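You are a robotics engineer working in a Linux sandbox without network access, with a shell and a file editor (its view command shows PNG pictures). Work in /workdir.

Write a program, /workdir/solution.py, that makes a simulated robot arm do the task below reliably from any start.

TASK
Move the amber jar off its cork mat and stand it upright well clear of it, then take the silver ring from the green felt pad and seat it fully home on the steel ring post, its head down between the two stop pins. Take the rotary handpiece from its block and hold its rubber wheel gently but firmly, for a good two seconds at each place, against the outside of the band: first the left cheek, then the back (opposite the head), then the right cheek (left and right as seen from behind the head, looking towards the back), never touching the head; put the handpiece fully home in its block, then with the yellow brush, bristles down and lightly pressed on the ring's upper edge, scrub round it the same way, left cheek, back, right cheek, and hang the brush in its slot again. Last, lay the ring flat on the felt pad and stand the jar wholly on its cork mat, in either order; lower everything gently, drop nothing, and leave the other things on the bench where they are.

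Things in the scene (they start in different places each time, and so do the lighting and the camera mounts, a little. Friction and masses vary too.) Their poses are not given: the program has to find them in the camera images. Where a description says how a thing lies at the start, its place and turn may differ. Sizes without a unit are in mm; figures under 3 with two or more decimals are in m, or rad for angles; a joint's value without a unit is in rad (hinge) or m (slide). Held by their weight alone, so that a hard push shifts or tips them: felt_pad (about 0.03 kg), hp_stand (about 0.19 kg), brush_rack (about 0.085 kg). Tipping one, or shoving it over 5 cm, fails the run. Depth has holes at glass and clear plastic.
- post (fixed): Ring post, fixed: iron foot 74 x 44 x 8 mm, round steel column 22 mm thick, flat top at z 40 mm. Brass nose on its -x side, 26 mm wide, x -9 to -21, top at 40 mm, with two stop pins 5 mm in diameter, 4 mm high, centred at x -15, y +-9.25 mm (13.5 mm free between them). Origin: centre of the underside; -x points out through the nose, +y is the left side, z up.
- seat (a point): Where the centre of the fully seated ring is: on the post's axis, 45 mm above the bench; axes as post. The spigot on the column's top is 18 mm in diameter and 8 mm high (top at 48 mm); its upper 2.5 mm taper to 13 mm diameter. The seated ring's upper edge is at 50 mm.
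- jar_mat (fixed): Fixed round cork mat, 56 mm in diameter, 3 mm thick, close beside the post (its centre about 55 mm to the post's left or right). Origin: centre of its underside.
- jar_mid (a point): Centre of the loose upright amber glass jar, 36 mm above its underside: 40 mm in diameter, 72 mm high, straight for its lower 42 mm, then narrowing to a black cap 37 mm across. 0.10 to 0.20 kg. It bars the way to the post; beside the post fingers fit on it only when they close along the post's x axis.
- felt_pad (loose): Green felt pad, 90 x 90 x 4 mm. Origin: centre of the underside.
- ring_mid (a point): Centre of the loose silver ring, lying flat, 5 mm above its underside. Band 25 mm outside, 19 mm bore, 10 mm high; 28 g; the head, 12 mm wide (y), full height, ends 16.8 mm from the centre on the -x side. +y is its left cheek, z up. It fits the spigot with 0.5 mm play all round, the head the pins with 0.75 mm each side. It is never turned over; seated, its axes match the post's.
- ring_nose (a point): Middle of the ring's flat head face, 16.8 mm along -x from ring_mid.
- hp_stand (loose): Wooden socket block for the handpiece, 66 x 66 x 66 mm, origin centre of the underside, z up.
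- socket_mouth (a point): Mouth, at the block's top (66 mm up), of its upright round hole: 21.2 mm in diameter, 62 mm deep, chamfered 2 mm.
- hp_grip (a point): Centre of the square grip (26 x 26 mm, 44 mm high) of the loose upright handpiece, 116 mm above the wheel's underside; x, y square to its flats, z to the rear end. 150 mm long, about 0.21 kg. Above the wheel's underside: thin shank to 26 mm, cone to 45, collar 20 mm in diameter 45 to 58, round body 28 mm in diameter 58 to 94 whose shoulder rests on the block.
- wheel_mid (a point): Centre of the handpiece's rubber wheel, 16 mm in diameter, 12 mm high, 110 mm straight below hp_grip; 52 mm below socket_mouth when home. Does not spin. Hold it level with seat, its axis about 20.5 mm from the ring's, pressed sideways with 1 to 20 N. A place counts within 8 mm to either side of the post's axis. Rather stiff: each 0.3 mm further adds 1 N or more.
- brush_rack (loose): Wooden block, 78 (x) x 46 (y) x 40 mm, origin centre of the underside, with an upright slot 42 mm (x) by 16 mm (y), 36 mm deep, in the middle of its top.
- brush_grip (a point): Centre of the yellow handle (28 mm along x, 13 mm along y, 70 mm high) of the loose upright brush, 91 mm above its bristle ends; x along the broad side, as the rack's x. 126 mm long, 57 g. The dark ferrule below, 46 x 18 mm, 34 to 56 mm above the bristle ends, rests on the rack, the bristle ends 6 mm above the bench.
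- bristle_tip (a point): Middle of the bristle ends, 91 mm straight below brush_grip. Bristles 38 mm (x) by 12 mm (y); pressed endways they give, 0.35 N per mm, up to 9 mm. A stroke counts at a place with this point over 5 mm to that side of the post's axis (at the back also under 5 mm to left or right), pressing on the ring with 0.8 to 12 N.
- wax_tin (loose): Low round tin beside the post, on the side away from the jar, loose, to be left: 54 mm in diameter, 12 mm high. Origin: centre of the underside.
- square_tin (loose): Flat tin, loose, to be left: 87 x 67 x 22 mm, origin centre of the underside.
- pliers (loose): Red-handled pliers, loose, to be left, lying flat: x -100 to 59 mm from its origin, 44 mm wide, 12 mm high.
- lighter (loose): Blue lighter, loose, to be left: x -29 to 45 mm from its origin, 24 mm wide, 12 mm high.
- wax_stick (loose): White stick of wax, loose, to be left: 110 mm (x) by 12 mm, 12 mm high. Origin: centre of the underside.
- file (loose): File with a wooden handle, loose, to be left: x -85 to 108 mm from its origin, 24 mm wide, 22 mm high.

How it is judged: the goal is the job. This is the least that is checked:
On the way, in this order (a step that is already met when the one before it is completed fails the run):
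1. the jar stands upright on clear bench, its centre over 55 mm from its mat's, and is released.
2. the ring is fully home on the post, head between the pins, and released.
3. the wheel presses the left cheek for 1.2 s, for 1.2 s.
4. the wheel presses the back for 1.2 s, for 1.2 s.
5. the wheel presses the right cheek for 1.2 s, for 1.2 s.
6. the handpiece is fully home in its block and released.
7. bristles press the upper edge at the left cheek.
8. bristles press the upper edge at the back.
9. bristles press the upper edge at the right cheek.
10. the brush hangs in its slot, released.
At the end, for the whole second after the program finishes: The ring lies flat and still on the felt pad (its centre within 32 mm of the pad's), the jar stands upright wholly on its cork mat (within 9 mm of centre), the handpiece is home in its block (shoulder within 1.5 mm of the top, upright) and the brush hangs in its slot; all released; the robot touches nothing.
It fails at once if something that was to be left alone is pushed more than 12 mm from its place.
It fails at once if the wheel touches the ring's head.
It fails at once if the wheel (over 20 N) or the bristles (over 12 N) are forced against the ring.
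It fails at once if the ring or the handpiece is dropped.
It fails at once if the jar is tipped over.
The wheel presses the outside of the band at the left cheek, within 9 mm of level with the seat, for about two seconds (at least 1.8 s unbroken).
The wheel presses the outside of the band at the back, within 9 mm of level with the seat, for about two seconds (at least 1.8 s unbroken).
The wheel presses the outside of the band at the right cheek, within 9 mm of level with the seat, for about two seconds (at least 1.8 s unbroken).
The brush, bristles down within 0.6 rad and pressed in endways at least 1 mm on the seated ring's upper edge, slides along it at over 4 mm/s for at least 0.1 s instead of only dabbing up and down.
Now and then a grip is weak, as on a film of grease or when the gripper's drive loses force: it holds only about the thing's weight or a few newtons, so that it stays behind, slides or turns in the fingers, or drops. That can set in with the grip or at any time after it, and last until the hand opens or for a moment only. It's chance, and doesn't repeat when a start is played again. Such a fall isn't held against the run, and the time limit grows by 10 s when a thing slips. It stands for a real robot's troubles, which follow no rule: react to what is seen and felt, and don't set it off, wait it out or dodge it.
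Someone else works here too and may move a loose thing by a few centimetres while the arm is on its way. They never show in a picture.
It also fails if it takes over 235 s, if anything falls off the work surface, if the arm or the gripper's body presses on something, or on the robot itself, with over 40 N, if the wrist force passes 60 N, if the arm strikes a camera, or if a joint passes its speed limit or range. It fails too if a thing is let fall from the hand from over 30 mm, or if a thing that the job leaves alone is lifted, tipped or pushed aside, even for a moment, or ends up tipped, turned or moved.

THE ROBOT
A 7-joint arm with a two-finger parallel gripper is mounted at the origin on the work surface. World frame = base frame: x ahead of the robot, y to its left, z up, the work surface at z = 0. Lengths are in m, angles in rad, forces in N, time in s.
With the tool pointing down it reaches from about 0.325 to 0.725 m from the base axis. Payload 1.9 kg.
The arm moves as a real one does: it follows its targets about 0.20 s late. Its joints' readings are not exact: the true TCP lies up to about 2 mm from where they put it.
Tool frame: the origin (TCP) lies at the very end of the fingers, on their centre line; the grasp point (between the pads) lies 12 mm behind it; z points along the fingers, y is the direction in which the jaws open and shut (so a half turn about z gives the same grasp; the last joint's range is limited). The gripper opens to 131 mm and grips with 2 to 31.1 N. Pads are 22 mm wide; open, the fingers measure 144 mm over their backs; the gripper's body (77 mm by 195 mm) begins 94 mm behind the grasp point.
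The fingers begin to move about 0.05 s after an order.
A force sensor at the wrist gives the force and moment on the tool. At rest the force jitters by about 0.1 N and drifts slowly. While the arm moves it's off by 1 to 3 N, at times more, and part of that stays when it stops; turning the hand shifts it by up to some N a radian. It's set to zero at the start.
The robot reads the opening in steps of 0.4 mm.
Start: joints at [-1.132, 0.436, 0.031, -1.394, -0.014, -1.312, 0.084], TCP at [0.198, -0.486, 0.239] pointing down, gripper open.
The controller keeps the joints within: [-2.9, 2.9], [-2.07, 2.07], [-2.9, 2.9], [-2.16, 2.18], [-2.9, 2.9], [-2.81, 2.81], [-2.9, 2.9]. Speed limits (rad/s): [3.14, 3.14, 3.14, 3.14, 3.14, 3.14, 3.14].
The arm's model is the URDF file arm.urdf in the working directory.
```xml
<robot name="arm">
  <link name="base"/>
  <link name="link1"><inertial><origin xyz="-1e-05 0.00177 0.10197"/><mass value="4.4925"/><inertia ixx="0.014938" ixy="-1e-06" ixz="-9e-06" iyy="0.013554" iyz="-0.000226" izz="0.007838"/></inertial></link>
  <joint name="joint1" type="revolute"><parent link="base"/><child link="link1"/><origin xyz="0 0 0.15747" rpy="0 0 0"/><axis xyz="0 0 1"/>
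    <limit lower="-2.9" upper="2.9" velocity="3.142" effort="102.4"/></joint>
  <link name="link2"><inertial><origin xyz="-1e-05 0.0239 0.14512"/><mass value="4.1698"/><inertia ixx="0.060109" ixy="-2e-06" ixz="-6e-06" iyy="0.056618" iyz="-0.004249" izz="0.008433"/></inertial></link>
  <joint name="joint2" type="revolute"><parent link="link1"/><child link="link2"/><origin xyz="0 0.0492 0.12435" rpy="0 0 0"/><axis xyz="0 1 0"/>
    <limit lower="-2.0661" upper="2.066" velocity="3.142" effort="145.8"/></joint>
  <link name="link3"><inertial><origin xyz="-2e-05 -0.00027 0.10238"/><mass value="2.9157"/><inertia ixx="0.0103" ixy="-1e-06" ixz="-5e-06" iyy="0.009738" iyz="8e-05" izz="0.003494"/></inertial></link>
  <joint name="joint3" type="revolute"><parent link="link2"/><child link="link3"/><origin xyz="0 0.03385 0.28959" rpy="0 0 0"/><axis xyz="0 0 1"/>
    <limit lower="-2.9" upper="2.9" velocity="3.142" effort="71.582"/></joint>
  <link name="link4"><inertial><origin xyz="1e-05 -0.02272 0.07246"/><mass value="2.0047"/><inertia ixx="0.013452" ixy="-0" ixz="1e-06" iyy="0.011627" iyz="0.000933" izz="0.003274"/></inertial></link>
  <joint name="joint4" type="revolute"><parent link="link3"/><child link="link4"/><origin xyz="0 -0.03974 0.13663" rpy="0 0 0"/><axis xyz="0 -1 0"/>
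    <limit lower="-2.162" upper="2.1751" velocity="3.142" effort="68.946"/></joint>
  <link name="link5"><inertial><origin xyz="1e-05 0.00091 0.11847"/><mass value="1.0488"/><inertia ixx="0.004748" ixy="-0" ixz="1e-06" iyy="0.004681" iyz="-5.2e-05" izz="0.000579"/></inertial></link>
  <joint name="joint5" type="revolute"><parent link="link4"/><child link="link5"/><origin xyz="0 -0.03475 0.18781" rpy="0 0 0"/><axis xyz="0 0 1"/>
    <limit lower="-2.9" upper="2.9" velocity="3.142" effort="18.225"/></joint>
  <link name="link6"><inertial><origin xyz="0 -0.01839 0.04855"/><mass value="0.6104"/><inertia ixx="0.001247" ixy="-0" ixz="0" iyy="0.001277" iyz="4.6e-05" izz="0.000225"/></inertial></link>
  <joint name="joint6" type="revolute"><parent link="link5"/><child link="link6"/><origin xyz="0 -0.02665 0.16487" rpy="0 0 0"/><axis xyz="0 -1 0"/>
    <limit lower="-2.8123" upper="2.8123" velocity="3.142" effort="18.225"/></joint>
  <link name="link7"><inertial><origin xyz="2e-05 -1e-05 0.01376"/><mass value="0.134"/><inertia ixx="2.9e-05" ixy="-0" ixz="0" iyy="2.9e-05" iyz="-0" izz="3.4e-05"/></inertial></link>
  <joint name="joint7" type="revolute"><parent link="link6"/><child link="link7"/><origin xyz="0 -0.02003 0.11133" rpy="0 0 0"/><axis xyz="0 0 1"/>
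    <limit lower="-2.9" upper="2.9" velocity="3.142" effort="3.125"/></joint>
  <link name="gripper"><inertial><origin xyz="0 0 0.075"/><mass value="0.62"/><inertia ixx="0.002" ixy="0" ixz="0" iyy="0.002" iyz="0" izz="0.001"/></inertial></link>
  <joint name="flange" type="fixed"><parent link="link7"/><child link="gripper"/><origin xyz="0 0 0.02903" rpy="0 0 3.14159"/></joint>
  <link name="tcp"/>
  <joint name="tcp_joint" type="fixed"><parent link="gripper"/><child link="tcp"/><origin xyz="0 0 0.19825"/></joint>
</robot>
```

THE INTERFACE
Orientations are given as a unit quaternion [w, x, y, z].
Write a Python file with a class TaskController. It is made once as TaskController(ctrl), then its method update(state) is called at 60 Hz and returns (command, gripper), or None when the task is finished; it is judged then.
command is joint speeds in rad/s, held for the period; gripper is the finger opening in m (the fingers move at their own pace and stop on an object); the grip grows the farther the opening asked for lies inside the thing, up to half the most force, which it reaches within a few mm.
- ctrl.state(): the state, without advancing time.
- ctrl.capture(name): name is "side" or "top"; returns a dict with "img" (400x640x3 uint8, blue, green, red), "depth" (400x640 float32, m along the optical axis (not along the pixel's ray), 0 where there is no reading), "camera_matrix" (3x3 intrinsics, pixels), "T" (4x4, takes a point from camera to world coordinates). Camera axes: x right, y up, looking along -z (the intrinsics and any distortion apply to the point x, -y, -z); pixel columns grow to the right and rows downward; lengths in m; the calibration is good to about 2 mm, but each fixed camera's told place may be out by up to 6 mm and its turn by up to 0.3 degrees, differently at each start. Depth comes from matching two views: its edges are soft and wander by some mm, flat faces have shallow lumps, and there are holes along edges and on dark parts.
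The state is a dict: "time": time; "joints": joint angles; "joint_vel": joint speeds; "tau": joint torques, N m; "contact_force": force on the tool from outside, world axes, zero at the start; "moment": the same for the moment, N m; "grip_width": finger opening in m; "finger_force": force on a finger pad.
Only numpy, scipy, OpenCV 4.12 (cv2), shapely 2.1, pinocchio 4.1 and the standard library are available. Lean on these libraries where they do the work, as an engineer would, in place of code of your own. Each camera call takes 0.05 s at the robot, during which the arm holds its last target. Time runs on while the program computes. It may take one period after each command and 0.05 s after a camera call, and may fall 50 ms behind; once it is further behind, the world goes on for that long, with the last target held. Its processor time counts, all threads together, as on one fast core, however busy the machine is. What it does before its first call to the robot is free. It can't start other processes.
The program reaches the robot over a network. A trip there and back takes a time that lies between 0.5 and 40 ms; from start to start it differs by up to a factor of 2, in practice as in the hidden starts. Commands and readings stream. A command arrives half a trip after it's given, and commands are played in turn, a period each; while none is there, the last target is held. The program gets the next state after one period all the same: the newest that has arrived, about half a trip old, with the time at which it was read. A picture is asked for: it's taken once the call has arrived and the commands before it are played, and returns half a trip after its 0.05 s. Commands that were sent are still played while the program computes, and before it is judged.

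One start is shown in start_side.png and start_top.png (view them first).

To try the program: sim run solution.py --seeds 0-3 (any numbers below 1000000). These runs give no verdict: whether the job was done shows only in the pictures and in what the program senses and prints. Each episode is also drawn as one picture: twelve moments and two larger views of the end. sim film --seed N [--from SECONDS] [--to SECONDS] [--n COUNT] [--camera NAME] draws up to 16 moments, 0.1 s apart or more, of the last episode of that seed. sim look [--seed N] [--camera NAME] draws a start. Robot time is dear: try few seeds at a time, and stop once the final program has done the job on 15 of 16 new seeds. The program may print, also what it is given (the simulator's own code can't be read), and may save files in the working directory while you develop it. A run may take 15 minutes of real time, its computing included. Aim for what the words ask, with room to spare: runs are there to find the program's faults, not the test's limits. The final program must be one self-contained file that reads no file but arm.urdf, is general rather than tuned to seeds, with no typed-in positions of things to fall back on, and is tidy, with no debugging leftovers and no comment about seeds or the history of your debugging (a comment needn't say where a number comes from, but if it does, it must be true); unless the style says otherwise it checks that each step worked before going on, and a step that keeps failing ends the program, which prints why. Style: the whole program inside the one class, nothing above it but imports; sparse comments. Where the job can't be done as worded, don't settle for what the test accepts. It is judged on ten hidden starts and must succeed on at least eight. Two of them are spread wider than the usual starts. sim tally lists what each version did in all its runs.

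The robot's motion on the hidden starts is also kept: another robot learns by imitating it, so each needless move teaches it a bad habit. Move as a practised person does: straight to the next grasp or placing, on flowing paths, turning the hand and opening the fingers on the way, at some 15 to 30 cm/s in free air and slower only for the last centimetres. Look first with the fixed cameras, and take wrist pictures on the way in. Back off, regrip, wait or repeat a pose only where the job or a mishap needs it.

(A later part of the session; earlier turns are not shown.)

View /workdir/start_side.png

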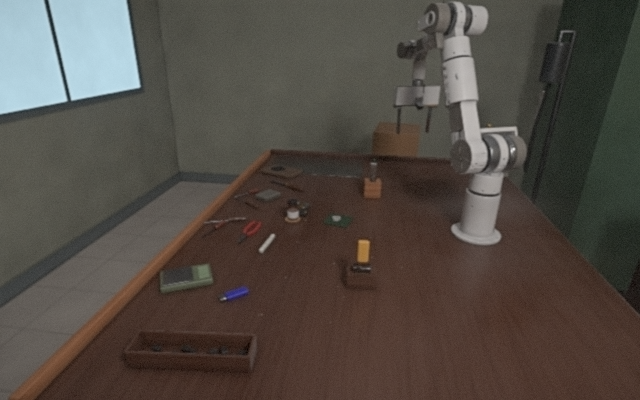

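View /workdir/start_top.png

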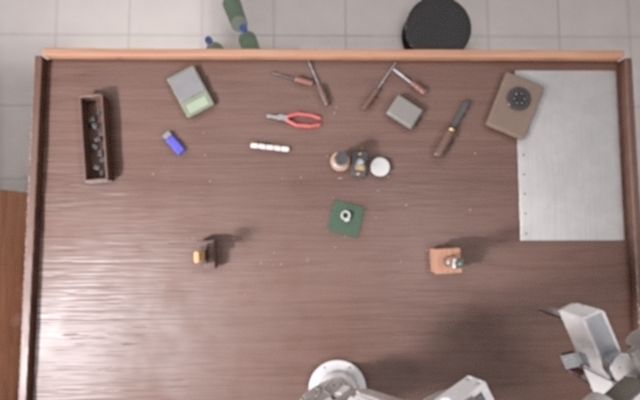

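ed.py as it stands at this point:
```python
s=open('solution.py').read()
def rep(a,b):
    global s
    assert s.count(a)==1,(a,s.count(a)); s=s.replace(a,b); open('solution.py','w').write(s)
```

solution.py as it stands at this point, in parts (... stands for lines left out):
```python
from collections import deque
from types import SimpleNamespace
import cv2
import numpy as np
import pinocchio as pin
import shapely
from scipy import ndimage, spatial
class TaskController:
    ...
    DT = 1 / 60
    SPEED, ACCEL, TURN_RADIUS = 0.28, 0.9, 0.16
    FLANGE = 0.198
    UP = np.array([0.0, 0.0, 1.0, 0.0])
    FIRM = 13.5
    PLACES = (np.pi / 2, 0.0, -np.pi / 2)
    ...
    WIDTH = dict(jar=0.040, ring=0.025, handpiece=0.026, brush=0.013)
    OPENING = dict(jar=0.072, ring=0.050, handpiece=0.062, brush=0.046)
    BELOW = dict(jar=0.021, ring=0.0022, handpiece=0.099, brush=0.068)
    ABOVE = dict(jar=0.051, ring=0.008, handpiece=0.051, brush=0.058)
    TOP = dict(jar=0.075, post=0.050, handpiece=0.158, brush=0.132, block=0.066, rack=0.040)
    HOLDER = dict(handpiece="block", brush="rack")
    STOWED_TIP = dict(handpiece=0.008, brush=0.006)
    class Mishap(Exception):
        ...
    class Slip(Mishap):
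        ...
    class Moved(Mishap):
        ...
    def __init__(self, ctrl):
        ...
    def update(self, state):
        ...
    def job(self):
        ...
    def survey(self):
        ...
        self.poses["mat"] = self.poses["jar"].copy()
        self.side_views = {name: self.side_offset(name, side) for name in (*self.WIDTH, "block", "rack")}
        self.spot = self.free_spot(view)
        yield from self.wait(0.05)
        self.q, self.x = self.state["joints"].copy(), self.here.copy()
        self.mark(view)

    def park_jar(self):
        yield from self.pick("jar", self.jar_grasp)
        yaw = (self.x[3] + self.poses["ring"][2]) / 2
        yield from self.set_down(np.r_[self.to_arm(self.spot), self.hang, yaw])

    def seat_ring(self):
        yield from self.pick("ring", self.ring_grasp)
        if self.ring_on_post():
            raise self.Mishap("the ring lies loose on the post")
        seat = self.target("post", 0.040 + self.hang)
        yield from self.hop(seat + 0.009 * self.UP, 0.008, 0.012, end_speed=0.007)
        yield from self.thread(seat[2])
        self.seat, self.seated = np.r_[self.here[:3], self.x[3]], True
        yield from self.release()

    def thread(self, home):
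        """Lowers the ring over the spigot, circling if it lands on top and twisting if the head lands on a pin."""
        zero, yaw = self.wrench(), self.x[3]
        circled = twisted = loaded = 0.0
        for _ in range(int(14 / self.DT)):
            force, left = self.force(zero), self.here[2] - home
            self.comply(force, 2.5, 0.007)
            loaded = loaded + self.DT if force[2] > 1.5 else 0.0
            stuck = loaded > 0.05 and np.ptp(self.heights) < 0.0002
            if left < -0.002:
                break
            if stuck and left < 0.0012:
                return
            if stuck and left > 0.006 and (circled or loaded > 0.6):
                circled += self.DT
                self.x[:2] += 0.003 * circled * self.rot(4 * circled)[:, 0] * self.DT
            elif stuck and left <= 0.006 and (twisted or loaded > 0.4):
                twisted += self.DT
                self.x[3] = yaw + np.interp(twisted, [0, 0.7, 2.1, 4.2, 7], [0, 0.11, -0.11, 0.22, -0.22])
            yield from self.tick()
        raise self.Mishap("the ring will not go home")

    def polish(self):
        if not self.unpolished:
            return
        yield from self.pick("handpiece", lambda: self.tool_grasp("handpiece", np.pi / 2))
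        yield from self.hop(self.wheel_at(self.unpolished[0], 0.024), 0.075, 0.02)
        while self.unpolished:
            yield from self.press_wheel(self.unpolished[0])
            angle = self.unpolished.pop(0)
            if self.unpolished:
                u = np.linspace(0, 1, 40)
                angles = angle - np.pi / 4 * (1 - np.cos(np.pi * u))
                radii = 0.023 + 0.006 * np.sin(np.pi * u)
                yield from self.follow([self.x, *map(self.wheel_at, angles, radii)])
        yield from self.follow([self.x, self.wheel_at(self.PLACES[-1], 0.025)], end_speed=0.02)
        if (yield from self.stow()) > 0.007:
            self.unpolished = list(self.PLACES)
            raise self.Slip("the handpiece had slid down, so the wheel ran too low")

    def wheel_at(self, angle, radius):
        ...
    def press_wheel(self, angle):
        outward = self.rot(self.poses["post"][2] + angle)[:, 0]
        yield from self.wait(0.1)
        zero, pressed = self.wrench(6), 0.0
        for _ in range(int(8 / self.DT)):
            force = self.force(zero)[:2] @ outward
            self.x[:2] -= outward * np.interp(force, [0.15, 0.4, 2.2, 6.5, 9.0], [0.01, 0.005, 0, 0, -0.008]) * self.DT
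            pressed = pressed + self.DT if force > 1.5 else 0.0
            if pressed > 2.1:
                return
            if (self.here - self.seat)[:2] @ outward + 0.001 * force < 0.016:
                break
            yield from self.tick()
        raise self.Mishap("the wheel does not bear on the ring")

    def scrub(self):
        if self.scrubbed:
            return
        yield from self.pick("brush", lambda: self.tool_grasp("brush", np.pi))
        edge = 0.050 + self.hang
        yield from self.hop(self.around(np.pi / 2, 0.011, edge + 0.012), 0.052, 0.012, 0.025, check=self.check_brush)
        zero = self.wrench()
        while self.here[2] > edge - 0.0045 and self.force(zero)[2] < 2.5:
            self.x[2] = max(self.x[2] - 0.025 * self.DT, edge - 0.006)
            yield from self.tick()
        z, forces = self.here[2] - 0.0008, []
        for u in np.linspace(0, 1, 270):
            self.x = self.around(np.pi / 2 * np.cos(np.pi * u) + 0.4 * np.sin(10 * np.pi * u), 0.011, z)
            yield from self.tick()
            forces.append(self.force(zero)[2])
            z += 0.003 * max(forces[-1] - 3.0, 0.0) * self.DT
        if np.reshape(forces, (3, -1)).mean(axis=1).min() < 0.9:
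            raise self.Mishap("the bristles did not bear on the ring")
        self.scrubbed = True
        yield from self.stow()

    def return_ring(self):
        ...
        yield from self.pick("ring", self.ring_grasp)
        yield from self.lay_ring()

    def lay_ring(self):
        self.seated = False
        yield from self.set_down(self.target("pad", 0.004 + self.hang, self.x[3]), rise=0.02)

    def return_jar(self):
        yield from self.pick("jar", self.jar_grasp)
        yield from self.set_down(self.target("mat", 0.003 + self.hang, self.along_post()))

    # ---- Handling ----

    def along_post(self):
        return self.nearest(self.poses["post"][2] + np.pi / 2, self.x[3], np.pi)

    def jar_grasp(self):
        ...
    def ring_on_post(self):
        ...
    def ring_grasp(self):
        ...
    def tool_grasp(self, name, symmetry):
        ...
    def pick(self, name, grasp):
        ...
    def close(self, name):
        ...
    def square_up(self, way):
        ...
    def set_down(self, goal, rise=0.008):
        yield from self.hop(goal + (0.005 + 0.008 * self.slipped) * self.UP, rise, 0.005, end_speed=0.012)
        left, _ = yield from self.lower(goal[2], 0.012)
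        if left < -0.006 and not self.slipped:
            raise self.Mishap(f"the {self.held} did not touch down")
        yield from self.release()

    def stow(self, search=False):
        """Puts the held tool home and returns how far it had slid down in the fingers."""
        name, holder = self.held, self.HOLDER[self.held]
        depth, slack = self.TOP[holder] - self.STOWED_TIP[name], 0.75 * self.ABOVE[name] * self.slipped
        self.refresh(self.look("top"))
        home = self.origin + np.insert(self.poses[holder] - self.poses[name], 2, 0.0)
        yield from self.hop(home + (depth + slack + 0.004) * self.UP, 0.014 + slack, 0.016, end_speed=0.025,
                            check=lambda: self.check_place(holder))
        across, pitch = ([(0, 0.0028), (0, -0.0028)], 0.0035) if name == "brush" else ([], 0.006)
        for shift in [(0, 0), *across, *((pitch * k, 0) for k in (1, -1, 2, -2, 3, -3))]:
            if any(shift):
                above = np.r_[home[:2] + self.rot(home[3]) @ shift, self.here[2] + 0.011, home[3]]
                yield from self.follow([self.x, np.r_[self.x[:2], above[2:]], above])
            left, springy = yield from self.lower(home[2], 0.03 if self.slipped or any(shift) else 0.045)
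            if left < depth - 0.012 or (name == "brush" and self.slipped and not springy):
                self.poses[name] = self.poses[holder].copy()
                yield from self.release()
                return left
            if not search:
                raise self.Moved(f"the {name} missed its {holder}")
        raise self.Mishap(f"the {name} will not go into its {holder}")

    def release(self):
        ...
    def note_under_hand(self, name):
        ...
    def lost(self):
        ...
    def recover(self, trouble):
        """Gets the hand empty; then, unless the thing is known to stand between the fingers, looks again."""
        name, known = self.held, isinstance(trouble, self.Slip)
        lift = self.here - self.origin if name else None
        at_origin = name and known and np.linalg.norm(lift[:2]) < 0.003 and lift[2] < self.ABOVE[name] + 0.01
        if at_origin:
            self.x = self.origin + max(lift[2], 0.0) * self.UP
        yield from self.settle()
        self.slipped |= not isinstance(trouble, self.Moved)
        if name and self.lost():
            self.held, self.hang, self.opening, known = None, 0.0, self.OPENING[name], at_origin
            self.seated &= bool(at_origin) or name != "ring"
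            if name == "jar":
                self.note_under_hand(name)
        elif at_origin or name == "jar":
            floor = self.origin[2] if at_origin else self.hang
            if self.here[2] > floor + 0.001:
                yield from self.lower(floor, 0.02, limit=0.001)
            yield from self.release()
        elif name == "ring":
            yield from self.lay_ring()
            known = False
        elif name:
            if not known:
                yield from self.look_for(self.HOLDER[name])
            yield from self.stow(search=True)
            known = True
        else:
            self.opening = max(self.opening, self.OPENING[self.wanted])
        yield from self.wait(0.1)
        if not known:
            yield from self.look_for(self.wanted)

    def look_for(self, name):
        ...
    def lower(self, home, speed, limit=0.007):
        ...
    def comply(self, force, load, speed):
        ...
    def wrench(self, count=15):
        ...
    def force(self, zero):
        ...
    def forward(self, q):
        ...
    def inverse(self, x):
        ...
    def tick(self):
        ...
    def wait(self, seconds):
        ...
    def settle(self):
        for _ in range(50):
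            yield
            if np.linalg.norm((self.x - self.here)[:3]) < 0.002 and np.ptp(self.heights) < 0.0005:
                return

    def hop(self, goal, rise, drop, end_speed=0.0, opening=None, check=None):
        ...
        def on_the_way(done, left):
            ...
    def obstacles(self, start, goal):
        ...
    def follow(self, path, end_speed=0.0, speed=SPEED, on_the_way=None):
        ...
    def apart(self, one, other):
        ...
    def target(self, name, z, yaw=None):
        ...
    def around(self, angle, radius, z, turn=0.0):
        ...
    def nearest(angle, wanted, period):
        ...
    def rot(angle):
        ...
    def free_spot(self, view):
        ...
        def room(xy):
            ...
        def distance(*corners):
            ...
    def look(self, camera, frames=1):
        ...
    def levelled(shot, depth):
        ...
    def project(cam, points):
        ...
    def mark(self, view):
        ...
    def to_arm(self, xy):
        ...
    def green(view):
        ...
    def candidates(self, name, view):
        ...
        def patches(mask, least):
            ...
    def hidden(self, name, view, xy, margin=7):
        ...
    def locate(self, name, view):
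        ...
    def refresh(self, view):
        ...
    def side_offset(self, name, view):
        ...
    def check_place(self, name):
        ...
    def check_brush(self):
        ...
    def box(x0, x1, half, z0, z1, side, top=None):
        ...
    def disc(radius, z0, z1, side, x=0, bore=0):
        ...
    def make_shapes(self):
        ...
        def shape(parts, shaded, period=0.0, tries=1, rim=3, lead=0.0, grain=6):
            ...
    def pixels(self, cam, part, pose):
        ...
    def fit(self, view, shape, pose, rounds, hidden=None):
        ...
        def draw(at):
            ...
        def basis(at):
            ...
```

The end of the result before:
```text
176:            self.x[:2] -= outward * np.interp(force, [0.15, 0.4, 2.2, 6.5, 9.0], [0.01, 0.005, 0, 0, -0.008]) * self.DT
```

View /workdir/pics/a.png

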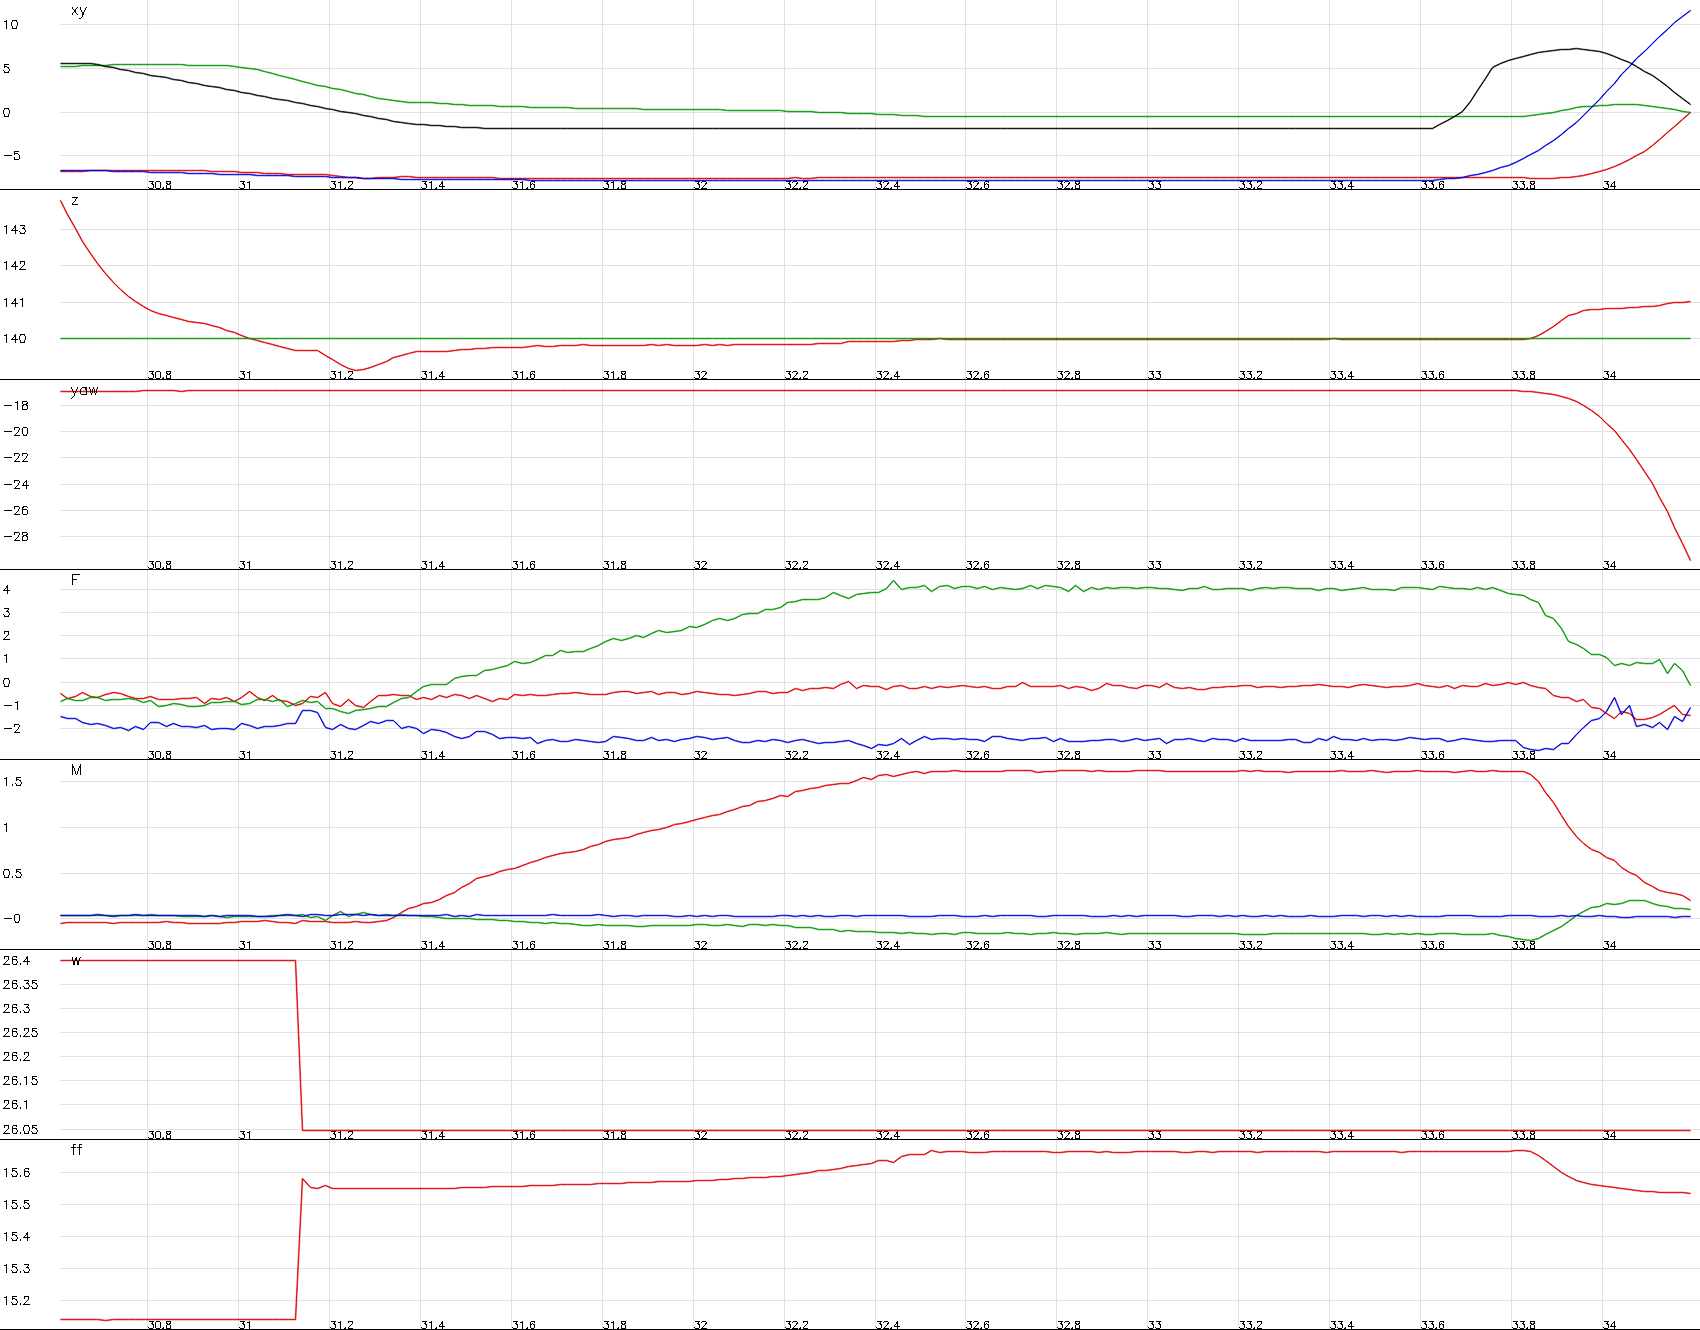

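```bash
cd /workdir; python3 - <<'E'
import ed
from ed import rep
s=ed.s
a=s.index("    def thread"); b=s.index("    def polish(")
rep(s[a:b],'''    def thread(self, home):
        """Lowers the ring over the spigot, circling if it lands on top and twisting if the head lands on a pin."""
        zero, yaw, keyed = self.wrench(), self.x[3], False
        circled = twisted = loaded = 0.0
        for _ in range(int(12 / self.DT)):
            force, torque, left = self.force(zero), (self.wrench(3) - zero)[5], self.here[2] - home
            self.comply(force, 2.5, 0.007)
            loaded = loaded + self.DT if force[2] > 1.5 else 0.0
            stuck = loaded > 0.05 and np.ptp(self.heights) < 0.0002
            if left < -0.002 or circled > 4:
                break
            if stuck and (left < 0.0012 or keyed and loaded > 0.8):
                return
            if twisted and not keyed and abs(torque) > 0.08:
                # The pins stop the twist, so the head is between them and the ring sits low in the fingers.
                keyed, loaded, self.x[3] = True, 0.0, self.here[3] + np.copysign(0.05, torque)
            elif stuck and left > 0.006 and (circled or loaded > 0.6):
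                circled += self.DT
                self.x[:2] += 0.003 * circled * self.rot(4 * circled)[:, 0] * self.DT
            elif stuck and left <= 0.006 and not keyed and (twisted or loaded > 0.4):
                twisted += self.DT
                self.x[3] = yaw + np.interp(twisted, [0, 0.7, 2.1, 4.2, 7], [0, 0.11, -0.11, 0.22, -0.22])
            yield from self.tick()
        raise self.Mishap("the ring will not go home")

''')
rep("np.r_[self.here[:3], self.x[3]], True","np.r_[self.here[:2], min(self.here[2], seat[2] + 0.0005), self.x[3]], True")
rep("""            angle = self.unpolished.pop(0)
""","""            angle = self.unpolished.pop(0)
            yield from self.follow([self.x, self.wheel_at(angle, 0.0245)], end_speed=0.02)
""")
rep("radii = 0.023 + 0.006 * np.sin(np.pi * u)","radii = 0.0245 - 0.0015 * u + 0.005 * np.sin(np.pi * u)")
rep("        yield from self.follow([self.x, self.wheel_at(self.PLACES[-1], 0.025)], end_speed=0.02)\n","")
rep("pressed > 2.1","pressed > 2.0")
rep("0.024), 0.075, 0.02)","0.024), 0.082, 0.02)")
rep("0.052, 0.012, 0.025,","0.058, 0.012, 0.025,")
rep("0.014 + slack, 0.016,","0.014 + slack, 0.02,")
rep("self.stow()) > 0.007","self.stow()) > 0.008")
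rep("""    def park_jar(self):
""","""    def park_jar(self):
        if np.linalg.norm(self.poses["jar"][:2] - self.spot) < 0.015:
            return
""")
rep("""    def return_jar(self):
""","""    def return_jar(self):
        if self.apart("jar", "mat") < 0.004:
            return
""")
rep("if left < -0.006 and not self.slipped","if left < -0.0028 and not self.slipped")
rep("""            yield
            if np.linalg.norm((self.x - self.here)[:3]) < 0.002""","""            yield
            if self.heights[-1] > self.heights[-2] + 0.0001:
                self.x[2] = max(self.x[2], self.here[2])
            if np.linalg.norm((self.x - self.here)[:3]) < 0.002""")
rep("""self.held, self.hang, self.opening, known = None, 0.0, self.OPENING[name], at_origin
""","""self.held, self.hang, self.opening = None, 0.0, self.OPENING[name]
            known = at_origin or name in self.HOLDER and np.linalg.norm(lift[:2]) < 0.015
""")
rep("""            yield from self.release()
        elif name == "ring":""","""            yield from self.release()
            known = True
        elif name == "ring":""")
E
cat solution.py; awk 'length>125' solution.py | wc -l
```

```text
from collections import deque
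from types import SimpleNamespace

import cv2
import numpy as np
import pinocchio as pin
import shapely
from scipy import ndimage, spatial


class TaskController:
    """Polishes and brushes a ring. Each step is a generator that yields once per control period."""

    DT = 1 / 60
    SPEED, ACCEL, TURN_RADIUS = 0.28, 0.9, 0.16
    FLANGE = 0.198
    UP = np.array([0.0, 0.0, 1.0, 0.0])

    FIRM = 13.5
    PLACES = (np.pi / 2, 0.0, -np.pi / 2)

    # Width between the pads, opening on the way in, and how far the thing reaches below and above the TCP.
    WIDTH = dict(jar=0.040, ring=0.025, handpiece=0.026, brush=0.013)
    OPENING = dict(jar=0.072, ring=0.050, handpiece=0.062, brush=0.046)
    BELOW = dict(jar=0.021, ring=0.0022, handpiece=0.099, brush=0.068)
    ABOVE = dict(jar=0.051, ring=0.008, handpiece=0.051, brush=0.058)
    TOP = dict(jar=0.075, post=0.050, handpiece=0.158, brush=0.132, block=0.066, rack=0.040)
    HOLDER = dict(handpiece="block", brush="rack")
    STOWED_TIP = dict(handpiece=0.008, brush=0.006)

    class Mishap(Exception):
        pass

    class Slip(Mishap):
        pass

    class Moved(Mishap):
        pass

    def __init__(self, ctrl):
        cv2.setNumThreads(1)
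        self.ctrl = ctrl
        self.model = pin.buildModelFromUrdf("arm.urdf")
        self.data = self.model.createData()
        self.tcp = self.model.getFrameId("tcp")
        self.shapes = self.make_shapes()
        self.cameras, self.poses, self.rough, self.twists, self.side_views, self.marks = {}, {}, {}, {}, {}, []
        self.wrenches, self.heights, self.squeezes = deque(maxlen=15), deque(maxlen=8), deque(maxlen=3)
        self.state = self.hand = self.here = self.q = self.x = None
        self.held = self.origin = self.seat = self.spot = self.wanted = None
        self.hang = self.rise = 0.0
        self.opening = 0.131
        self.slipped = self.seated = self.scrubbed = False
        self.unpolished = list(self.PLACES)
        self.plan = self.job()

    def update(self, state):
        self.state = state
        self.hand = self.forward(state["joints"])
        self.here = np.r_[self.hand.translation, np.arctan2(self.hand.rotation[1, 0], self.hand.rotation[0, 0])]
        self.wrenches.append(np.r_[state["contact_force"], state["moment"]])
        self.heights.append(self.here[2])
        self.squeezes.append(state["finger_force"])
        try:
            next(self.plan)
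        except StopIteration:
            return None
        except self.Mishap as why:
            print(f"Stopped: {why}")
            return None
        speeds = (self.inverse(self.x) - self.q) / self.DT
        speeds /= max(1.0, abs(speeds).max() / 2.6)
        self.q = self.q + speeds * self.DT
        return speeds, self.opening

    # ---- The job ----

    def job(self):
        yield from self.survey()
        for step in (self.park_jar, self.seat_ring, self.polish, self.scrub, self.return_ring, self.return_jar):
            trouble = None
            for _ in range(6):
                try:
                    if trouble:
                        yield from self.recover(trouble)
                    yield from step()
                    break
                except self.Mishap as why:
                    trouble = why
                    print(f"{step.__name__} at {self.state['time']:.1f} s: {why}")
            else:
                raise self.Mishap(f"{step.__name__} keeps failing: {trouble}")
        yield from self.follow([self.x, self.x + (self.rise + 0.02) * self.UP])
        yield from self.wait(0.2)

    def survey(self):
        # The arm takes up its sag on the first commands, so the target is read again once it has settled.
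        self.q, self.x = self.state["joints"].copy(), self.here.copy()
        yield from self.wait(0.4)
        side, view = self.look("side"), self.look("top", frames=3)
        for name in ("jar", "post", "pad", "ring", "handpiece", "brush"):
            if not self.locate(name, view):
                raise self.Mishap(f"cannot find the {name}")
        self.poses["mat"] = self.poses["jar"].copy()
        self.side_views = {name: self.side_offset(name, side) for name in (*self.WIDTH, "block", "rack")}
        self.spot = self.free_spot(view)
        yield from self.wait(0.05)
        self.q, self.x = self.state["joints"].copy(), self.here.copy()
        self.mark(view)

    def park_jar(self):
        if np.linalg.norm(self.poses["jar"][:2] - self.spot) < 0.015:
            return
        yield from self.pick("jar", self.jar_grasp)
        yaw = (self.x[3] + self.poses["ring"][2]) / 2
        yield from self.set_down(np.r_[self.to_arm(self.spot), self.hang, yaw])

    def seat_ring(self):
        yield from self.pick("ring", self.ring_grasp)
        if self.ring_on_post():
            raise self.Mishap("the ring lies loose on the post")
        seat = self.target("post", 0.040 + self.hang)
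        yield from self.hop(seat + 0.009 * self.UP, 0.008, 0.012, end_speed=0.007)
        yield from self.thread(seat[2])
        self.seat, self.seated = np.r_[self.here[:2], min(self.here[2], seat[2] + 0.0005), self.x[3]], True
        yield from self.release()

    def thread(self, home):
        """Lowers the ring over the spigot, circling if it lands on top and twisting if the head lands on a pin."""
        zero, yaw, keyed = self.wrench(), self.x[3], False
        circled = twisted = loaded = 0.0
        for _ in range(int(12 / self.DT)):
            force, torque, left = self.force(zero), (self.wrench(3) - zero)[5], self.here[2] - home
            self.comply(force, 2.5, 0.007)
            loaded = loaded + self.DT if force[2] > 1.5 else 0.0
            stuck = loaded > 0.05 and np.ptp(self.heights) < 0.0002
            if left < -0.002 or circled > 4:
                break
            if stuck and (left < 0.0012 or keyed and loaded > 0.8):
                return
            if twisted and not keyed and abs(torque) > 0.08:
                # The pins stop the twist, so the head is between them and the ring sits low in the fingers.
                keyed, loaded, self.x[3] = True, 0.0, self.here[3] + np.copysign(0.05, torque)
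            elif stuck and left > 0.006 and (circled or loaded > 0.6):
                circled += self.DT
                self.x[:2] += 0.003 * circled * self.rot(4 * circled)[:, 0] * self.DT
            elif stuck and left <= 0.006 and not keyed and (twisted or loaded > 0.4):
                twisted += self.DT
                self.x[3] = yaw + np.interp(twisted, [0, 0.7, 2.1, 4.2, 7], [0, 0.11, -0.11, 0.22, -0.22])
            yield from self.tick()
        raise self.Mishap("the ring will not go home")

    def polish(self):
        if not self.unpolished:
            return
        yield from self.pick("handpiece", lambda: self.tool_grasp("handpiece", np.pi / 2))
        yield from self.hop(self.wheel_at(self.unpolished[0], 0.024), 0.082, 0.02)
        while self.unpolished:
            yield from self.press_wheel(self.unpolished[0])
            angle = self.unpolished.pop(0)
            yield from self.follow([self.x, self.wheel_at(angle, 0.0245)], end_speed=0.02)
            if self.unpolished:
                u = np.linspace(0, 1, 40)
                angles = angle - np.pi / 4 * (1 - np.cos(np.pi * u))
                radii = 0.0245 - 0.0015 * u + 0.005 * np.sin(np.pi * u)
                yield from self.follow([self.x, *map(self.wheel_at, angles, radii)])
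        if (yield from self.stow()) > 0.008:
            self.unpolished = list(self.PLACES)
            raise self.Slip("the handpiece had slid down, so the wheel ran too low")

    def wheel_at(self, angle, radius):
        # The hand turns to press along the jaws' travel; pressed across it, the handpiece pivots on the pads.
        return self.around(angle, radius, 0.041 + self.hang, np.interp(abs(angle), [0, np.pi / 2], [-1.42, -0.15]))

    def press_wheel(self, angle):
        outward = self.rot(self.poses["post"][2] + angle)[:, 0]
        yield from self.wait(0.1)
        zero, pressed = self.wrench(6), 0.0
        for _ in range(int(8 / self.DT)):
            force = self.force(zero)[:2] @ outward
            self.x[:2] -= outward * np.interp(force, [0.15, 0.4, 2.2, 6.5, 9.0], [0.01, 0.005, 0, 0, -0.008]) * self.DT
            pressed = pressed + self.DT if force > 1.5 else 0.0
            if pressed > 2.0:
                return
            if (self.here - self.seat)[:2] @ outward + 0.001 * force < 0.016:
                break
            yield from self.tick()
        raise self.Mishap("the wheel does not bear on the ring")

    def scrub(self):
        if self.scrubbed:
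            return
        yield from self.pick("brush", lambda: self.tool_grasp("brush", np.pi))
        edge = 0.050 + self.hang
        yield from self.hop(self.around(np.pi / 2, 0.011, edge + 0.012), 0.058, 0.012, 0.025, check=self.check_brush)
        zero = self.wrench()
        while self.here[2] > edge - 0.0045 and self.force(zero)[2] < 2.5:
            self.x[2] = max(self.x[2] - 0.025 * self.DT, edge - 0.006)
            yield from self.tick()
        z, forces = self.here[2] - 0.0008, []
        for u in np.linspace(0, 1, 270):
            self.x = self.around(np.pi / 2 * np.cos(np.pi * u) + 0.4 * np.sin(10 * np.pi * u), 0.011, z)
            yield from self.tick()
            forces.append(self.force(zero)[2])
            z += 0.003 * max(forces[-1] - 3.0, 0.0) * self.DT
        if np.reshape(forces, (3, -1)).mean(axis=1).min() < 0.9:
            raise self.Mishap("the bristles did not bear on the ring")
        self.scrubbed = True
        yield from self.stow()

    def return_ring(self):
        if not self.seated and self.apart("ring", "pad") < 0.02:
            return
        yield from self.pick("ring", self.ring_grasp)
        yield from self.lay_ring()

    def lay_ring(self):
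        self.seated = False
        yield from self.set_down(self.target("pad", 0.004 + self.hang, self.x[3]), rise=0.02)

    def return_jar(self):
        if self.apart("jar", "mat") < 0.004:
            return
        yield from self.pick("jar", self.jar_grasp)
        yield from self.set_down(self.target("mat", 0.003 + self.hang, self.along_post()))

    # ---- Handling ----

    def along_post(self):
        return self.nearest(self.poses["post"][2] + np.pi / 2, self.x[3], np.pi)

    def jar_grasp(self):
        z = self.BELOW["jar"] + 0.003 * (self.apart("jar", "mat") < 0.028)
        yaw = self.along_post()
        return self.target("jar", z, yaw if self.apart("jar", "post") < 0.1 else (yaw + self.x[3]) / 2)

    def ring_on_post(self):
        return self.apart("ring", "post") < 0.015

    def ring_grasp(self):
        if self.ring_on_post():
            return self.target("post", 0.040 + self.BELOW["ring"]) if self.seat is None else self.seat.copy()
        on_pad = abs((self.poses["ring"] - self.poses["pad"])[:2] @ self.rot(self.poses["pad"][2])).max() < 0.045
        on_foot = (abs((self.poses["ring"] - self.poses["post"])[:2] @ self.rot(self.poses["post"][2])) < [0.037, 0.022]).all()
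        floor = max(0.004 * on_pad, 0.008 * on_foot, 0.003 * (self.apart("ring", "mat") < 0.028))
        return self.target("ring", floor + self.BELOW["ring"])

    def tool_grasp(self, name, symmetry):
        yaw = self.nearest(self.poses[name][2] + self.twists.get(name, 0.0), self.poses["post"][2], symmetry)
        return self.target(name, self.STOWED_TIP[name] + self.BELOW[name], yaw)

    def pick(self, name, grasp):
        self.wanted, goal = name, grasp()
        if np.linalg.norm((goal - self.x)[:2]) < 0.006:
            yield from self.follow([self.x, np.r_[self.x[:2], goal[2], self.x[3]]], speed=0.1)
        else:
            if name in self.refresh(self.look("top")):
                raise self.Mishap(f"cannot find the {name}")
            yield from self.hop(grasp(), self.rise, self.ABOVE[name] + 0.018, opening=self.OPENING[name],
                                check=None if name == "ring" and self.ring_on_post() else lambda: self.check_place(name))
        yield from self.wait(0.1)
        self.opening = self.WIDTH[name] + 0.012
        yield from self.wait(0.05)
        view, zero = self.look("top"), self.wrench(8)
        self.mark(view)
        self.refresh(view)
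        yield from self.close(name)
        if name == "handpiece":
            yield from self.square_up(np.copysign(1.0, (self.wrench(8) - zero)[5]))
        self.origin, self.rise = self.x.copy(), self.ABOVE[name] + 0.015
        if not -0.0025 < self.state["grip_width"] - self.WIDTH[name] < 0.004:
            raise self.Mishap(f"the fingers missed the {name}")
        self.held, self.hang, self.slipped = name, self.BELOW[name], False

    def close(self, name):
        width, widths = self.WIDTH[name], deque(maxlen=4)
        for _ in range(60):
            self.opening = max(width - 0.012, min(self.opening - 0.0007, width + 0.006))
            yield
            widths.append(self.state["grip_width"])
            if min(self.squeezes) > self.FIRM and np.ptp(widths) < 0.0002:
                break
        self.opening = width - 0.012

    def square_up(self, way):
        """The square grip can jam askew between the pads; the extra width tells by how much."""
        for _ in range(2):
            extra = self.state["grip_width"] - self.WIDTH["handpiece"]
            if not 0.0018 < extra < 0.012:
                return
            self.opening = self.state["grip_width"] + extra + 0.004
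            yield from self.follow([self.x, self.x + [0, 0, 0, way * extra / 0.019]])
            yield from self.wait(0.05)
            yield from self.close("handpiece")
            way = -way

    def set_down(self, goal, rise=0.008):
        yield from self.hop(goal + (0.005 + 0.008 * self.slipped) * self.UP, rise, 0.005, end_speed=0.012)
        left, _ = yield from self.lower(goal[2], 0.012)
        if left < -0.0028 and not self.slipped:
            raise self.Mishap(f"the {self.held} did not touch down")
        yield from self.release()

    def stow(self, search=False):
        """Puts the held tool home and returns how far it had slid down in the fingers."""
        name, holder = self.held, self.HOLDER[self.held]
        depth, slack = self.TOP[holder] - self.STOWED_TIP[name], 0.75 * self.ABOVE[name] * self.slipped
        self.refresh(self.look("top"))
        home = self.origin + np.insert(self.poses[holder] - self.poses[name], 2, 0.0)
        yield from self.hop(home + (depth + slack + 0.004) * self.UP, 0.014 + slack, 0.02, end_speed=0.025,
                            check=lambda: self.check_place(holder))
        across, pitch = ([(0, 0.0028), (0, -0.0028)], 0.0035) if name == "brush" else ([], 0.006)
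        for shift in [(0, 0), *across, *((pitch * k, 0) for k in (1, -1, 2, -2, 3, -3))]:
            if any(shift):
                above = np.r_[home[:2] + self.rot(home[3]) @ shift, self.here[2] + 0.011, home[3]]
                yield from self.follow([self.x, np.r_[self.x[:2], above[2:]], above])
< truncated lines 317-601 >
...32(rays @ turn.T))

    @staticmethod
    def project(cam, points):
        p = (points - cam.eye) @ cam.turn
        return cam.matrix[:2, 2] + p[..., :2] / p[..., 2:] * [-cam.matrix[0, 0], cam.matrix[1, 1]]

    def mark(self, view):
        """Ties the top camera to the arm by the grey panel on the back of the resting gripper."""
        back = self.hand.act(np.array([0, 0, -self.FLANGE]))
        z = back[2] * 1000
        parts = [self.box(-22, 22, 97, z, z, 1), self.box(-18, 18, 93.5, z, z, 2)]
        shape = SimpleNamespace(parts=parts, shaded=[2], rim=0, grain=12, period=0.0)
        offset = view.points - np.float32(back)
        wrist = (offset[..., 2] > 0.022) | ((np.hypot(offset[..., 0], offset[..., 1]) < 0.036) & (offset[..., 2] > -0.1))
        pose = np.r_[back[:2], self.here[3]]
        pose[:2] += pose[:2] - self.to_arm(pose[:2])
        for _ in range(1 if self.marks else 2):
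            pose, _ = self.fit(view, shape, pose, 5, wrist)
        self.marks.append((pose[:2], back[:2] - pose[:2]))

    def to_arm(self, xy):
        """Camera position to arm position: shift, turn and scale from the marks, the nearest counting most."""
        normal, rhs = np.diag(1 / np.array([0.006, 0.006, 0.005, 0.003]) ** 2), np.zeros(4)
        for seen, shift in self.marks:
            dx, dy = seen - xy
            rows = np.array([[1, 0, dx, -dy], [0, 1, dy, dx]])
            weight = 1 / (0.0005 ** 2 + 0.003 ** 2 * (dx * dx + dy * dy))
            normal, rhs = normal + weight * rows.T @ rows, rhs + weight * rows.T @ shift
        return xy + np.linalg.solve(normal, rhs)[:2]

    @staticmethod
    def green(view):
        blue, green, red = cv2.split(cv2.blur(view.image, (3, 3)))
        return (green > red + 1) & (green > blue + 4) & ~(abs(view.points[..., 2]) > 0.025)

    def candidates(self, name, view):
        """Rough positions of whatever looks like the thing from above."""
        x, y, z = cv2.split(view.points)
        reach = (x > 0.15) & (x * x + y * y < 0.78 ** 2)

        def patches(mask, least):
            mask = cv2.morphologyEx(np.uint8(mask & reach), cv2.MORPH_OPEN, np.ones((3, 3)))
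            _, labels, stats, _ = cv2.connectedComponentsWithStats(mask)
            return [view.points[v:v + h, u:u + w][labels[v:v + h, u:u + w] == k]
                    for k, (u, v, w, h, area) in enumerate(stats) if k and least <= area < 2000]
        if name == "pad":
            return [np.array(cv2.minAreaRect(p[:, :2].copy())[0]) for p in patches(self.green(view), 500)]
        if name == "ring":
            pixel = view.cam.eye[2] / view.cam.matrix[0, 0]
            band = np.exp(-((pixel * np.hypot(*np.mgrid[-6:7, -6:7]) - 0.011) / 0.0055) ** 2)
            match = cv2.matchTemplate(view.image[..., 0].copy(), np.float32(band), cv2.TM_CCOEFF_NORMED)
            match = np.pad(match, 6) * (reach & (z < 0.06))
            ray = view.cam.rays[np.unravel_index(match.argmax(), match.shape)]
            return [(view.cam.eye + ray * (0.014 - view.cam.eye[2]) / ray[2])[:2]] if match.max() > 0.7 else []
        floor, low, high, least = dict(jar=(0.057, 0.067, 0.085, 60), post=(0.028, 0.036, 0.057, 35),
                                       handpiece=(0.09, 0.142, 0.17, 25), brush=(0.085, 0.11, 0.141, 25),
                                       block=(0.05, 0.06, 0.078, 350), rack=(0.028, 0.034, 0.052, 220))[name]
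        tops = [(p, np.percentile(p[:, 2], 95)) for p in patches(z > floor, least) if name != "jar" or len(p) < 300]
        return [p[p[:, 2] > top - 0.018, :2].mean(axis=0) for p, top in tops if low < top < high]

    def hidden(self, name, view, xy, margin=7):
        pose = np.r_[xy, self.poses[name][2]]
        outline = np.vstack([self.pixels(view.cam, part, pose) for part in self.shapes[name].parts])
        (u0, v0), (u1, v1) = np.maximum(outline.min(axis=0) - margin, 0).astype(int), (outline.max(axis=0) + margin).astype(int)
        return (view.points[v0:v1, u0:u1, 2] > 0.175).sum() > 3

    def locate(self, name, view):
        """Updates the thing's pose. False if it is not to be seen although the arm does not cover its place."""
        known = self.poses.get(name)
        anchor = self.poses.get(name, self.poses.get("jar", np.zeros(3)))[:2]
        covered = known is not None and self.hidden(name, view, anchor)
        within = np.inf if known is None or name == "ring" and not covered else 0.09
        found = [xy for xy in self.candidates(name, view) if np.linalg.norm(xy - anchor) < within]
        if not found:
            return covered
        rough = min(found, key=lambda xy: np.linalg.norm(xy - anchor))
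        unmoved = np.linalg.norm(rough - self.rough.get(name, np.inf)) < (0.006 if name == "ring" else 0.011)
        if unmoved or known is not None and self.hidden(name, view, rough):
            return True
        shape = self.shapes[name]
        tries = [self.fit(view, shape, [*rough + shape.lead * self.rot(yaw)[:, 0], yaw], 3) for yaw in shape.yaws]
        pose = min(tries, key=lambda result: result[1])[0]
        for _ in range(2):
            pose, _ = self.fit(view, shape, pose, 6)
        if shape.period:
            pose[2] = self.nearest(pose[2], 0.0 if known is None or name == "ring" else known[2], shape.period)
        self.poses[name], self.rough[name] = pose, rough
        if name in self.HOLDER:
            self.poses[self.HOLDER[name]], self.rough[self.HOLDER[name]] = pose.copy(), pose[:2]
        if name == "handpiece":
            self.twists[name] = np.clip(self.fit(view, self.shapes["flats"], pose, 3)[0][2] - pose[2], -0.19, 0.19)
        return True

    def refresh(self, view):
        """Follows whatever has been moved; returns the names of things that are missing."""
        names = ["pad"] + [self.HOLDER.get(name) if name == self.held else name for name in self.WIDTH]
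        missing = [name for name in names if name and not (name == "ring" and self.seated) and not self.locate(name, view)]
        mat = self.poses["mat"]
        if "mat" not in self.rough and self.apart("jar", "mat") > 0.07 and not self.hidden("mat", view, mat[:2]):
            self.poses["mat"], self.rough["mat"] = self.fit(view, self.shapes["mat"], mat, 6)[0], mat[:2]
        return missing

    def side_offset(self, name, view):
        """Where the side camera sees the thing, relative to its known place, and with how many pixels."""
        xy = self.poses[name][:2]
        if name == "ring":
            cam = view.cam
            flat = (cam.eye + cam.rays * ((0.01 - cam.eye[2]) / np.minimum(cam.rays[..., 2:], -0.01)))[..., :2] - np.float32(xy)
            near = np.hypot(flat[..., 0], 0.8 * flat[..., 1]) < 0.026
            if np.mean(view.points[near][:, 2] < 0.022) < 0.93:
                return None
            red = view.image[near][:, 2]
            seen = flat[near][red > 1.4 * np.percentile(red, 25) + 25]
        else:
            low, high = dict(jar=(0.056, 0.08), handpiece=(0.09, 0.14), brush=(0.08, 0.12),
                             block=(0.02, 0.05), rack=(0.015, 0.032))[name]
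            seen = view.points[(view.points[..., 2] > low) & (view.points[..., 2] < high)][:, :2] - xy
            seen = seen[np.linalg.norm(seen, axis=1) < 0.075]
        return (np.median(seen, axis=0) if len(seen) else np.zeros(2)), len(seen)

    def check_place(self, name):
        """A last look from the side, as the hand is about to go down and hides the thing from above."""
        before, now = self.side_views[name], self.side_offset(name, self.look("side"))
        if before is None or now is None or before[1] < 10 or now[1] < 10 and name != "ring":
            return
        share = min(before[1], now[1]) / max(before[1], now[1])
        allowed = np.array([0.011, 0.013]) + (1 - share) * (0.06 if name in ("block", "rack") else 0.02)
        if (abs(now[0] - before[0]) > allowed).any() or name == "ring" and now[1] < 0.3 * before[1]:
            self.side_views[name] = None
            raise self.Moved(f"the {name} has been moved")

    def check_brush(self):
        """Looks for bristles where there should be air, in case the brush has slid down unfelt."""
        p = self.look("side").points
        below = (abs(p[..., :2] - (self.x + self.here)[:2] / 2) < 0.03).all(axis=2)
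        if (below & (p[..., 2] > self.TOP["post"] + 0.008) & (p[..., 2] < self.here[2] - self.hang - 0.008)).sum() > 10:
            raise self.Slip("the brush has slid down")

    @staticmethod
    def box(x0, x1, half, z0, z1, side, top=None):
        outline = np.array([[x0, -half], [x1, -half], [x1, half], [x0, half]])
        return outline / 1000, z0 / 1000, z1 / 1000, side, top or side

    @staticmethod
    def disc(radius, z0, z1, side, x=0, bore=0):
        angles = np.linspace(0, 2 * np.pi, 25)
        circle = np.c_[np.cos(angles), np.sin(angles)]
        outline = np.r_[radius * circle, bore * circle[::-1]] if bore else radius * circle
        return (outline + [x, 0]) / 1000, z0 / 1000, z1 / 1000, side, side

    def make_shapes(self):
        """How the things look: prisms in mm, in drawing order, with a number for each patch of colour."""
        box, disc = self.box, self.disc

        def shape(parts, shaded, period=0.0, tries=1, rim=3, lead=0.0, grain=6):
            return SimpleNamespace(parts=parts, shaded=shaded, rim=rim, grain=grain, period=period, lead=lead,
                                   yaws=np.arange(tries) * period / tries)
        block, rack = box(-33, 33, 33, 0, 66, 1, 2), box(-39, 39, 23, 0, 40, 1, 2)
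        return dict(
            post=shape([box(-37, 37, 22, 0, 8, 1), disc(4, 10, 10, 2, x=-28.5), disc(4, 10, 10, 3, x=28.5), disc(11, 40, 40, 4),
                        box(-21, -9, 12, 34, 40, 5), disc(9, 40, 46, 6)], [1, 6], 2 * np.pi, 12, rim=1, lead=0.005),
            ring=shape([disc(12.3, 4, 14, 1), box(-16.5, -10, 5.7, 4, 14, 1), disc(9.3, 4, 4, 2), disc(12.3, 14, 14, 3, bore=9.6),
                        box(-16.5, -10, 5.7, 14, 14, 3)], [], 2 * np.pi, 8, lead=0.002),
            jar=shape([disc(20, 4, 40, 1), disc(19.5, 41, 46, 2), disc(18.3, 60, 73, 2)], [1], rim=2),
            block=shape([block, disc(12.5, 66, 66, 3), disc(9, 50, 50, 4)], [1, 2], np.pi / 2, 4),
            rack=shape([rack, box(-21, 21, 8, 40, 40, 3)], [1, 2, 3], np.pi, 6),
            mat=shape([disc(28, 0, 3, 1)], [1]),
            pad=shape([box(-45, 45, 45, 0, 4, 1)], [1], np.pi / 2, 4, grain=10),
            handpiece=shape([block, disc(14, 66, 102, 3), box(-13, 13, 13, 102, 146, 4, 5), disc(10, 146, 156, 6),
                             disc(5, 156, 158, 7)], [1, 2, 5], np.pi / 2, 4),
            flats=shape([disc(14, 66, 102, 1), box(-12.5, 12.5, 12.5, 102, 146, 2, 3), disc(12, 146, 156, 4),
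                         disc(5, 156, 158, 5)], [], np.pi / 2, rim=2, grain=4),
            brush=shape([rack, box(-23, 23, 9, 40, 62, 3), box(-13, 13, 5.5, 71, 130, 4, 5)], [1, 2, 3], np.pi, 6))

    def pixels(self, cam, part, pose):
        outline, z0, z1 = part[:3]
        xy = outline @ self.rot(pose[2]).T + pose[:2]
        return self.project(cam, np.column_stack([np.vstack([xy, xy]), np.repeat([z0, z1], len(xy))]))

    def fit(self, view, shape, pose, rounds, hidden=None):
        """Draws the shape and moves it until it matches the picture; its colours are solved for as it goes."""
        fine, pose = 8, np.array(pose, float)
        extent = np.vstack([self.pixels(view.cam, part, pose) for part in shape.parts])
        corner = np.maximum(extent.min(axis=0) - 4, 0).astype(int)
        w, h = np.minimum(extent.max(axis=0) + 6, view.depth.shape[::-1]).astype(int) - corner
        window = np.s_[corner[1]:corner[1] + h, corner[0]:corner[0] + w]
        patch = soft = view.image[window]
        for _ in range(4):  # undoes the camera's sharpening
            soft = (patch + 0.6 * cv2.GaussianBlur(soft, (0, 0), 1.3)) / 1.6
        light = 255 * (soft / 255) ** 2.2
        gain = 60 / (cv2.GaussianBlur(light.mean(axis=2), (0, 0), 1.5).reshape(-1, 1) + 5)
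        count = max(part[4] for part in shape.parts) + 1
        cells = count * np.arange(h * w).reshape(h, w).repeat(fine, 0).repeat(fine, 1)

        def draw(at):
            canvas = np.zeros(cells.shape, np.uint8)
            for part in shape.parts:
                px = np.int32(np.round(((self.pixels(view.cam, part, at) - corner + 0.5) * fine - 0.5) * 16))
                if part[2] > part[1]:
                    cv2.fillPoly(canvas, [cv2.convexHull(px)], part[3], shift=4)
                cv2.fillPoly(canvas, [px[len(px) // 2:]], part[4], shift=4)
            cover = np.bincount((cells + canvas).ravel(), minlength=h * w * count).reshape(h, w, count)
            return cv2.GaussianBlur(np.float32(cover) / fine ** 2, (0, 0), 1.25).reshape(-1, count)
        used = cv2.dilate(np.uint8(draw(pose)[:, 0] < 0.5).reshape(h, w),
                          cv2.getStructuringElement(cv2.MORPH_ELLIPSE, (2 * shape.rim + 1,) * 2)) > 0
        if hidden is not None:
            used &= ~ndimage.binary_dilation(hidden[window], iterations=4)
        used = used.ravel()
        if used.sum() < 40:
            return pose, np.inf
        light, gain = light.reshape(-1, 3)[used], gain[used]
        light = light - light.mean(axis=0)
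        hats = [np.maximum(0, 1 - abs(np.linspace(0, n // shape.grain, n)[:, None] - np.arange(n // shape.grain + 1))) for n in (h, w)]
        shading = 0.3 * np.kron(*hats)[used]

        def basis(at):
            cover = draw(at)[used]
            return np.hstack([cover] + [cover[:, [k]] * shading for k in [0] + shape.shaded])
        steps = np.diag([0.0007, 0.0007, 0.0009 / abs(shape.parts[0][0]).max()])[:3 if shape.period else 2]
        weight = gain
        for _ in range(rounds):
            terms = basis(pose)
            live = terms.max(axis=0) > 0.01
            weighted = terms[:, live] * weight
            inverse = np.linalg.inv(weighted.T @ weighted + 0.01 * np.eye(live.sum()))
            colours = np.zeros((len(live), 3))
            colours[live] = inverse @ (weighted.T @ (light * weight))
            miss = light - terms @ colours
            spread = (miss * weight).T @ (miss * weight) / len(miss)
            whiten = np.linalg.inv(np.linalg.cholesky(spread + 0.05 * np.trace(spread) * np.eye(3))).T
            miss = miss @ whiten
            slopes = [(basis(pose + step) - basis(pose - step)) @ (colours @ whiten) * weight / 2 for step in steps]
            jac = np.array([(slope - weighted @ (inverse @ (weighted.T @ slope))).ravel() for slope in slopes])
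            normal = jac @ jac.T
            move = np.linalg.solve(normal + (1e-3 * np.trace(normal) + 1e-9) * np.eye(len(steps)), jac @ (miss * weight).ravel())
            pose += np.clip(move, -4, 4) @ steps
            error = ((miss * gain) ** 2).sum(axis=1, keepdims=True)
            weight = gain / np.sqrt(1 + error / (2 * error.mean()))
        return pose, np.linalg.det(spread) ** (1 / 6)
8
```

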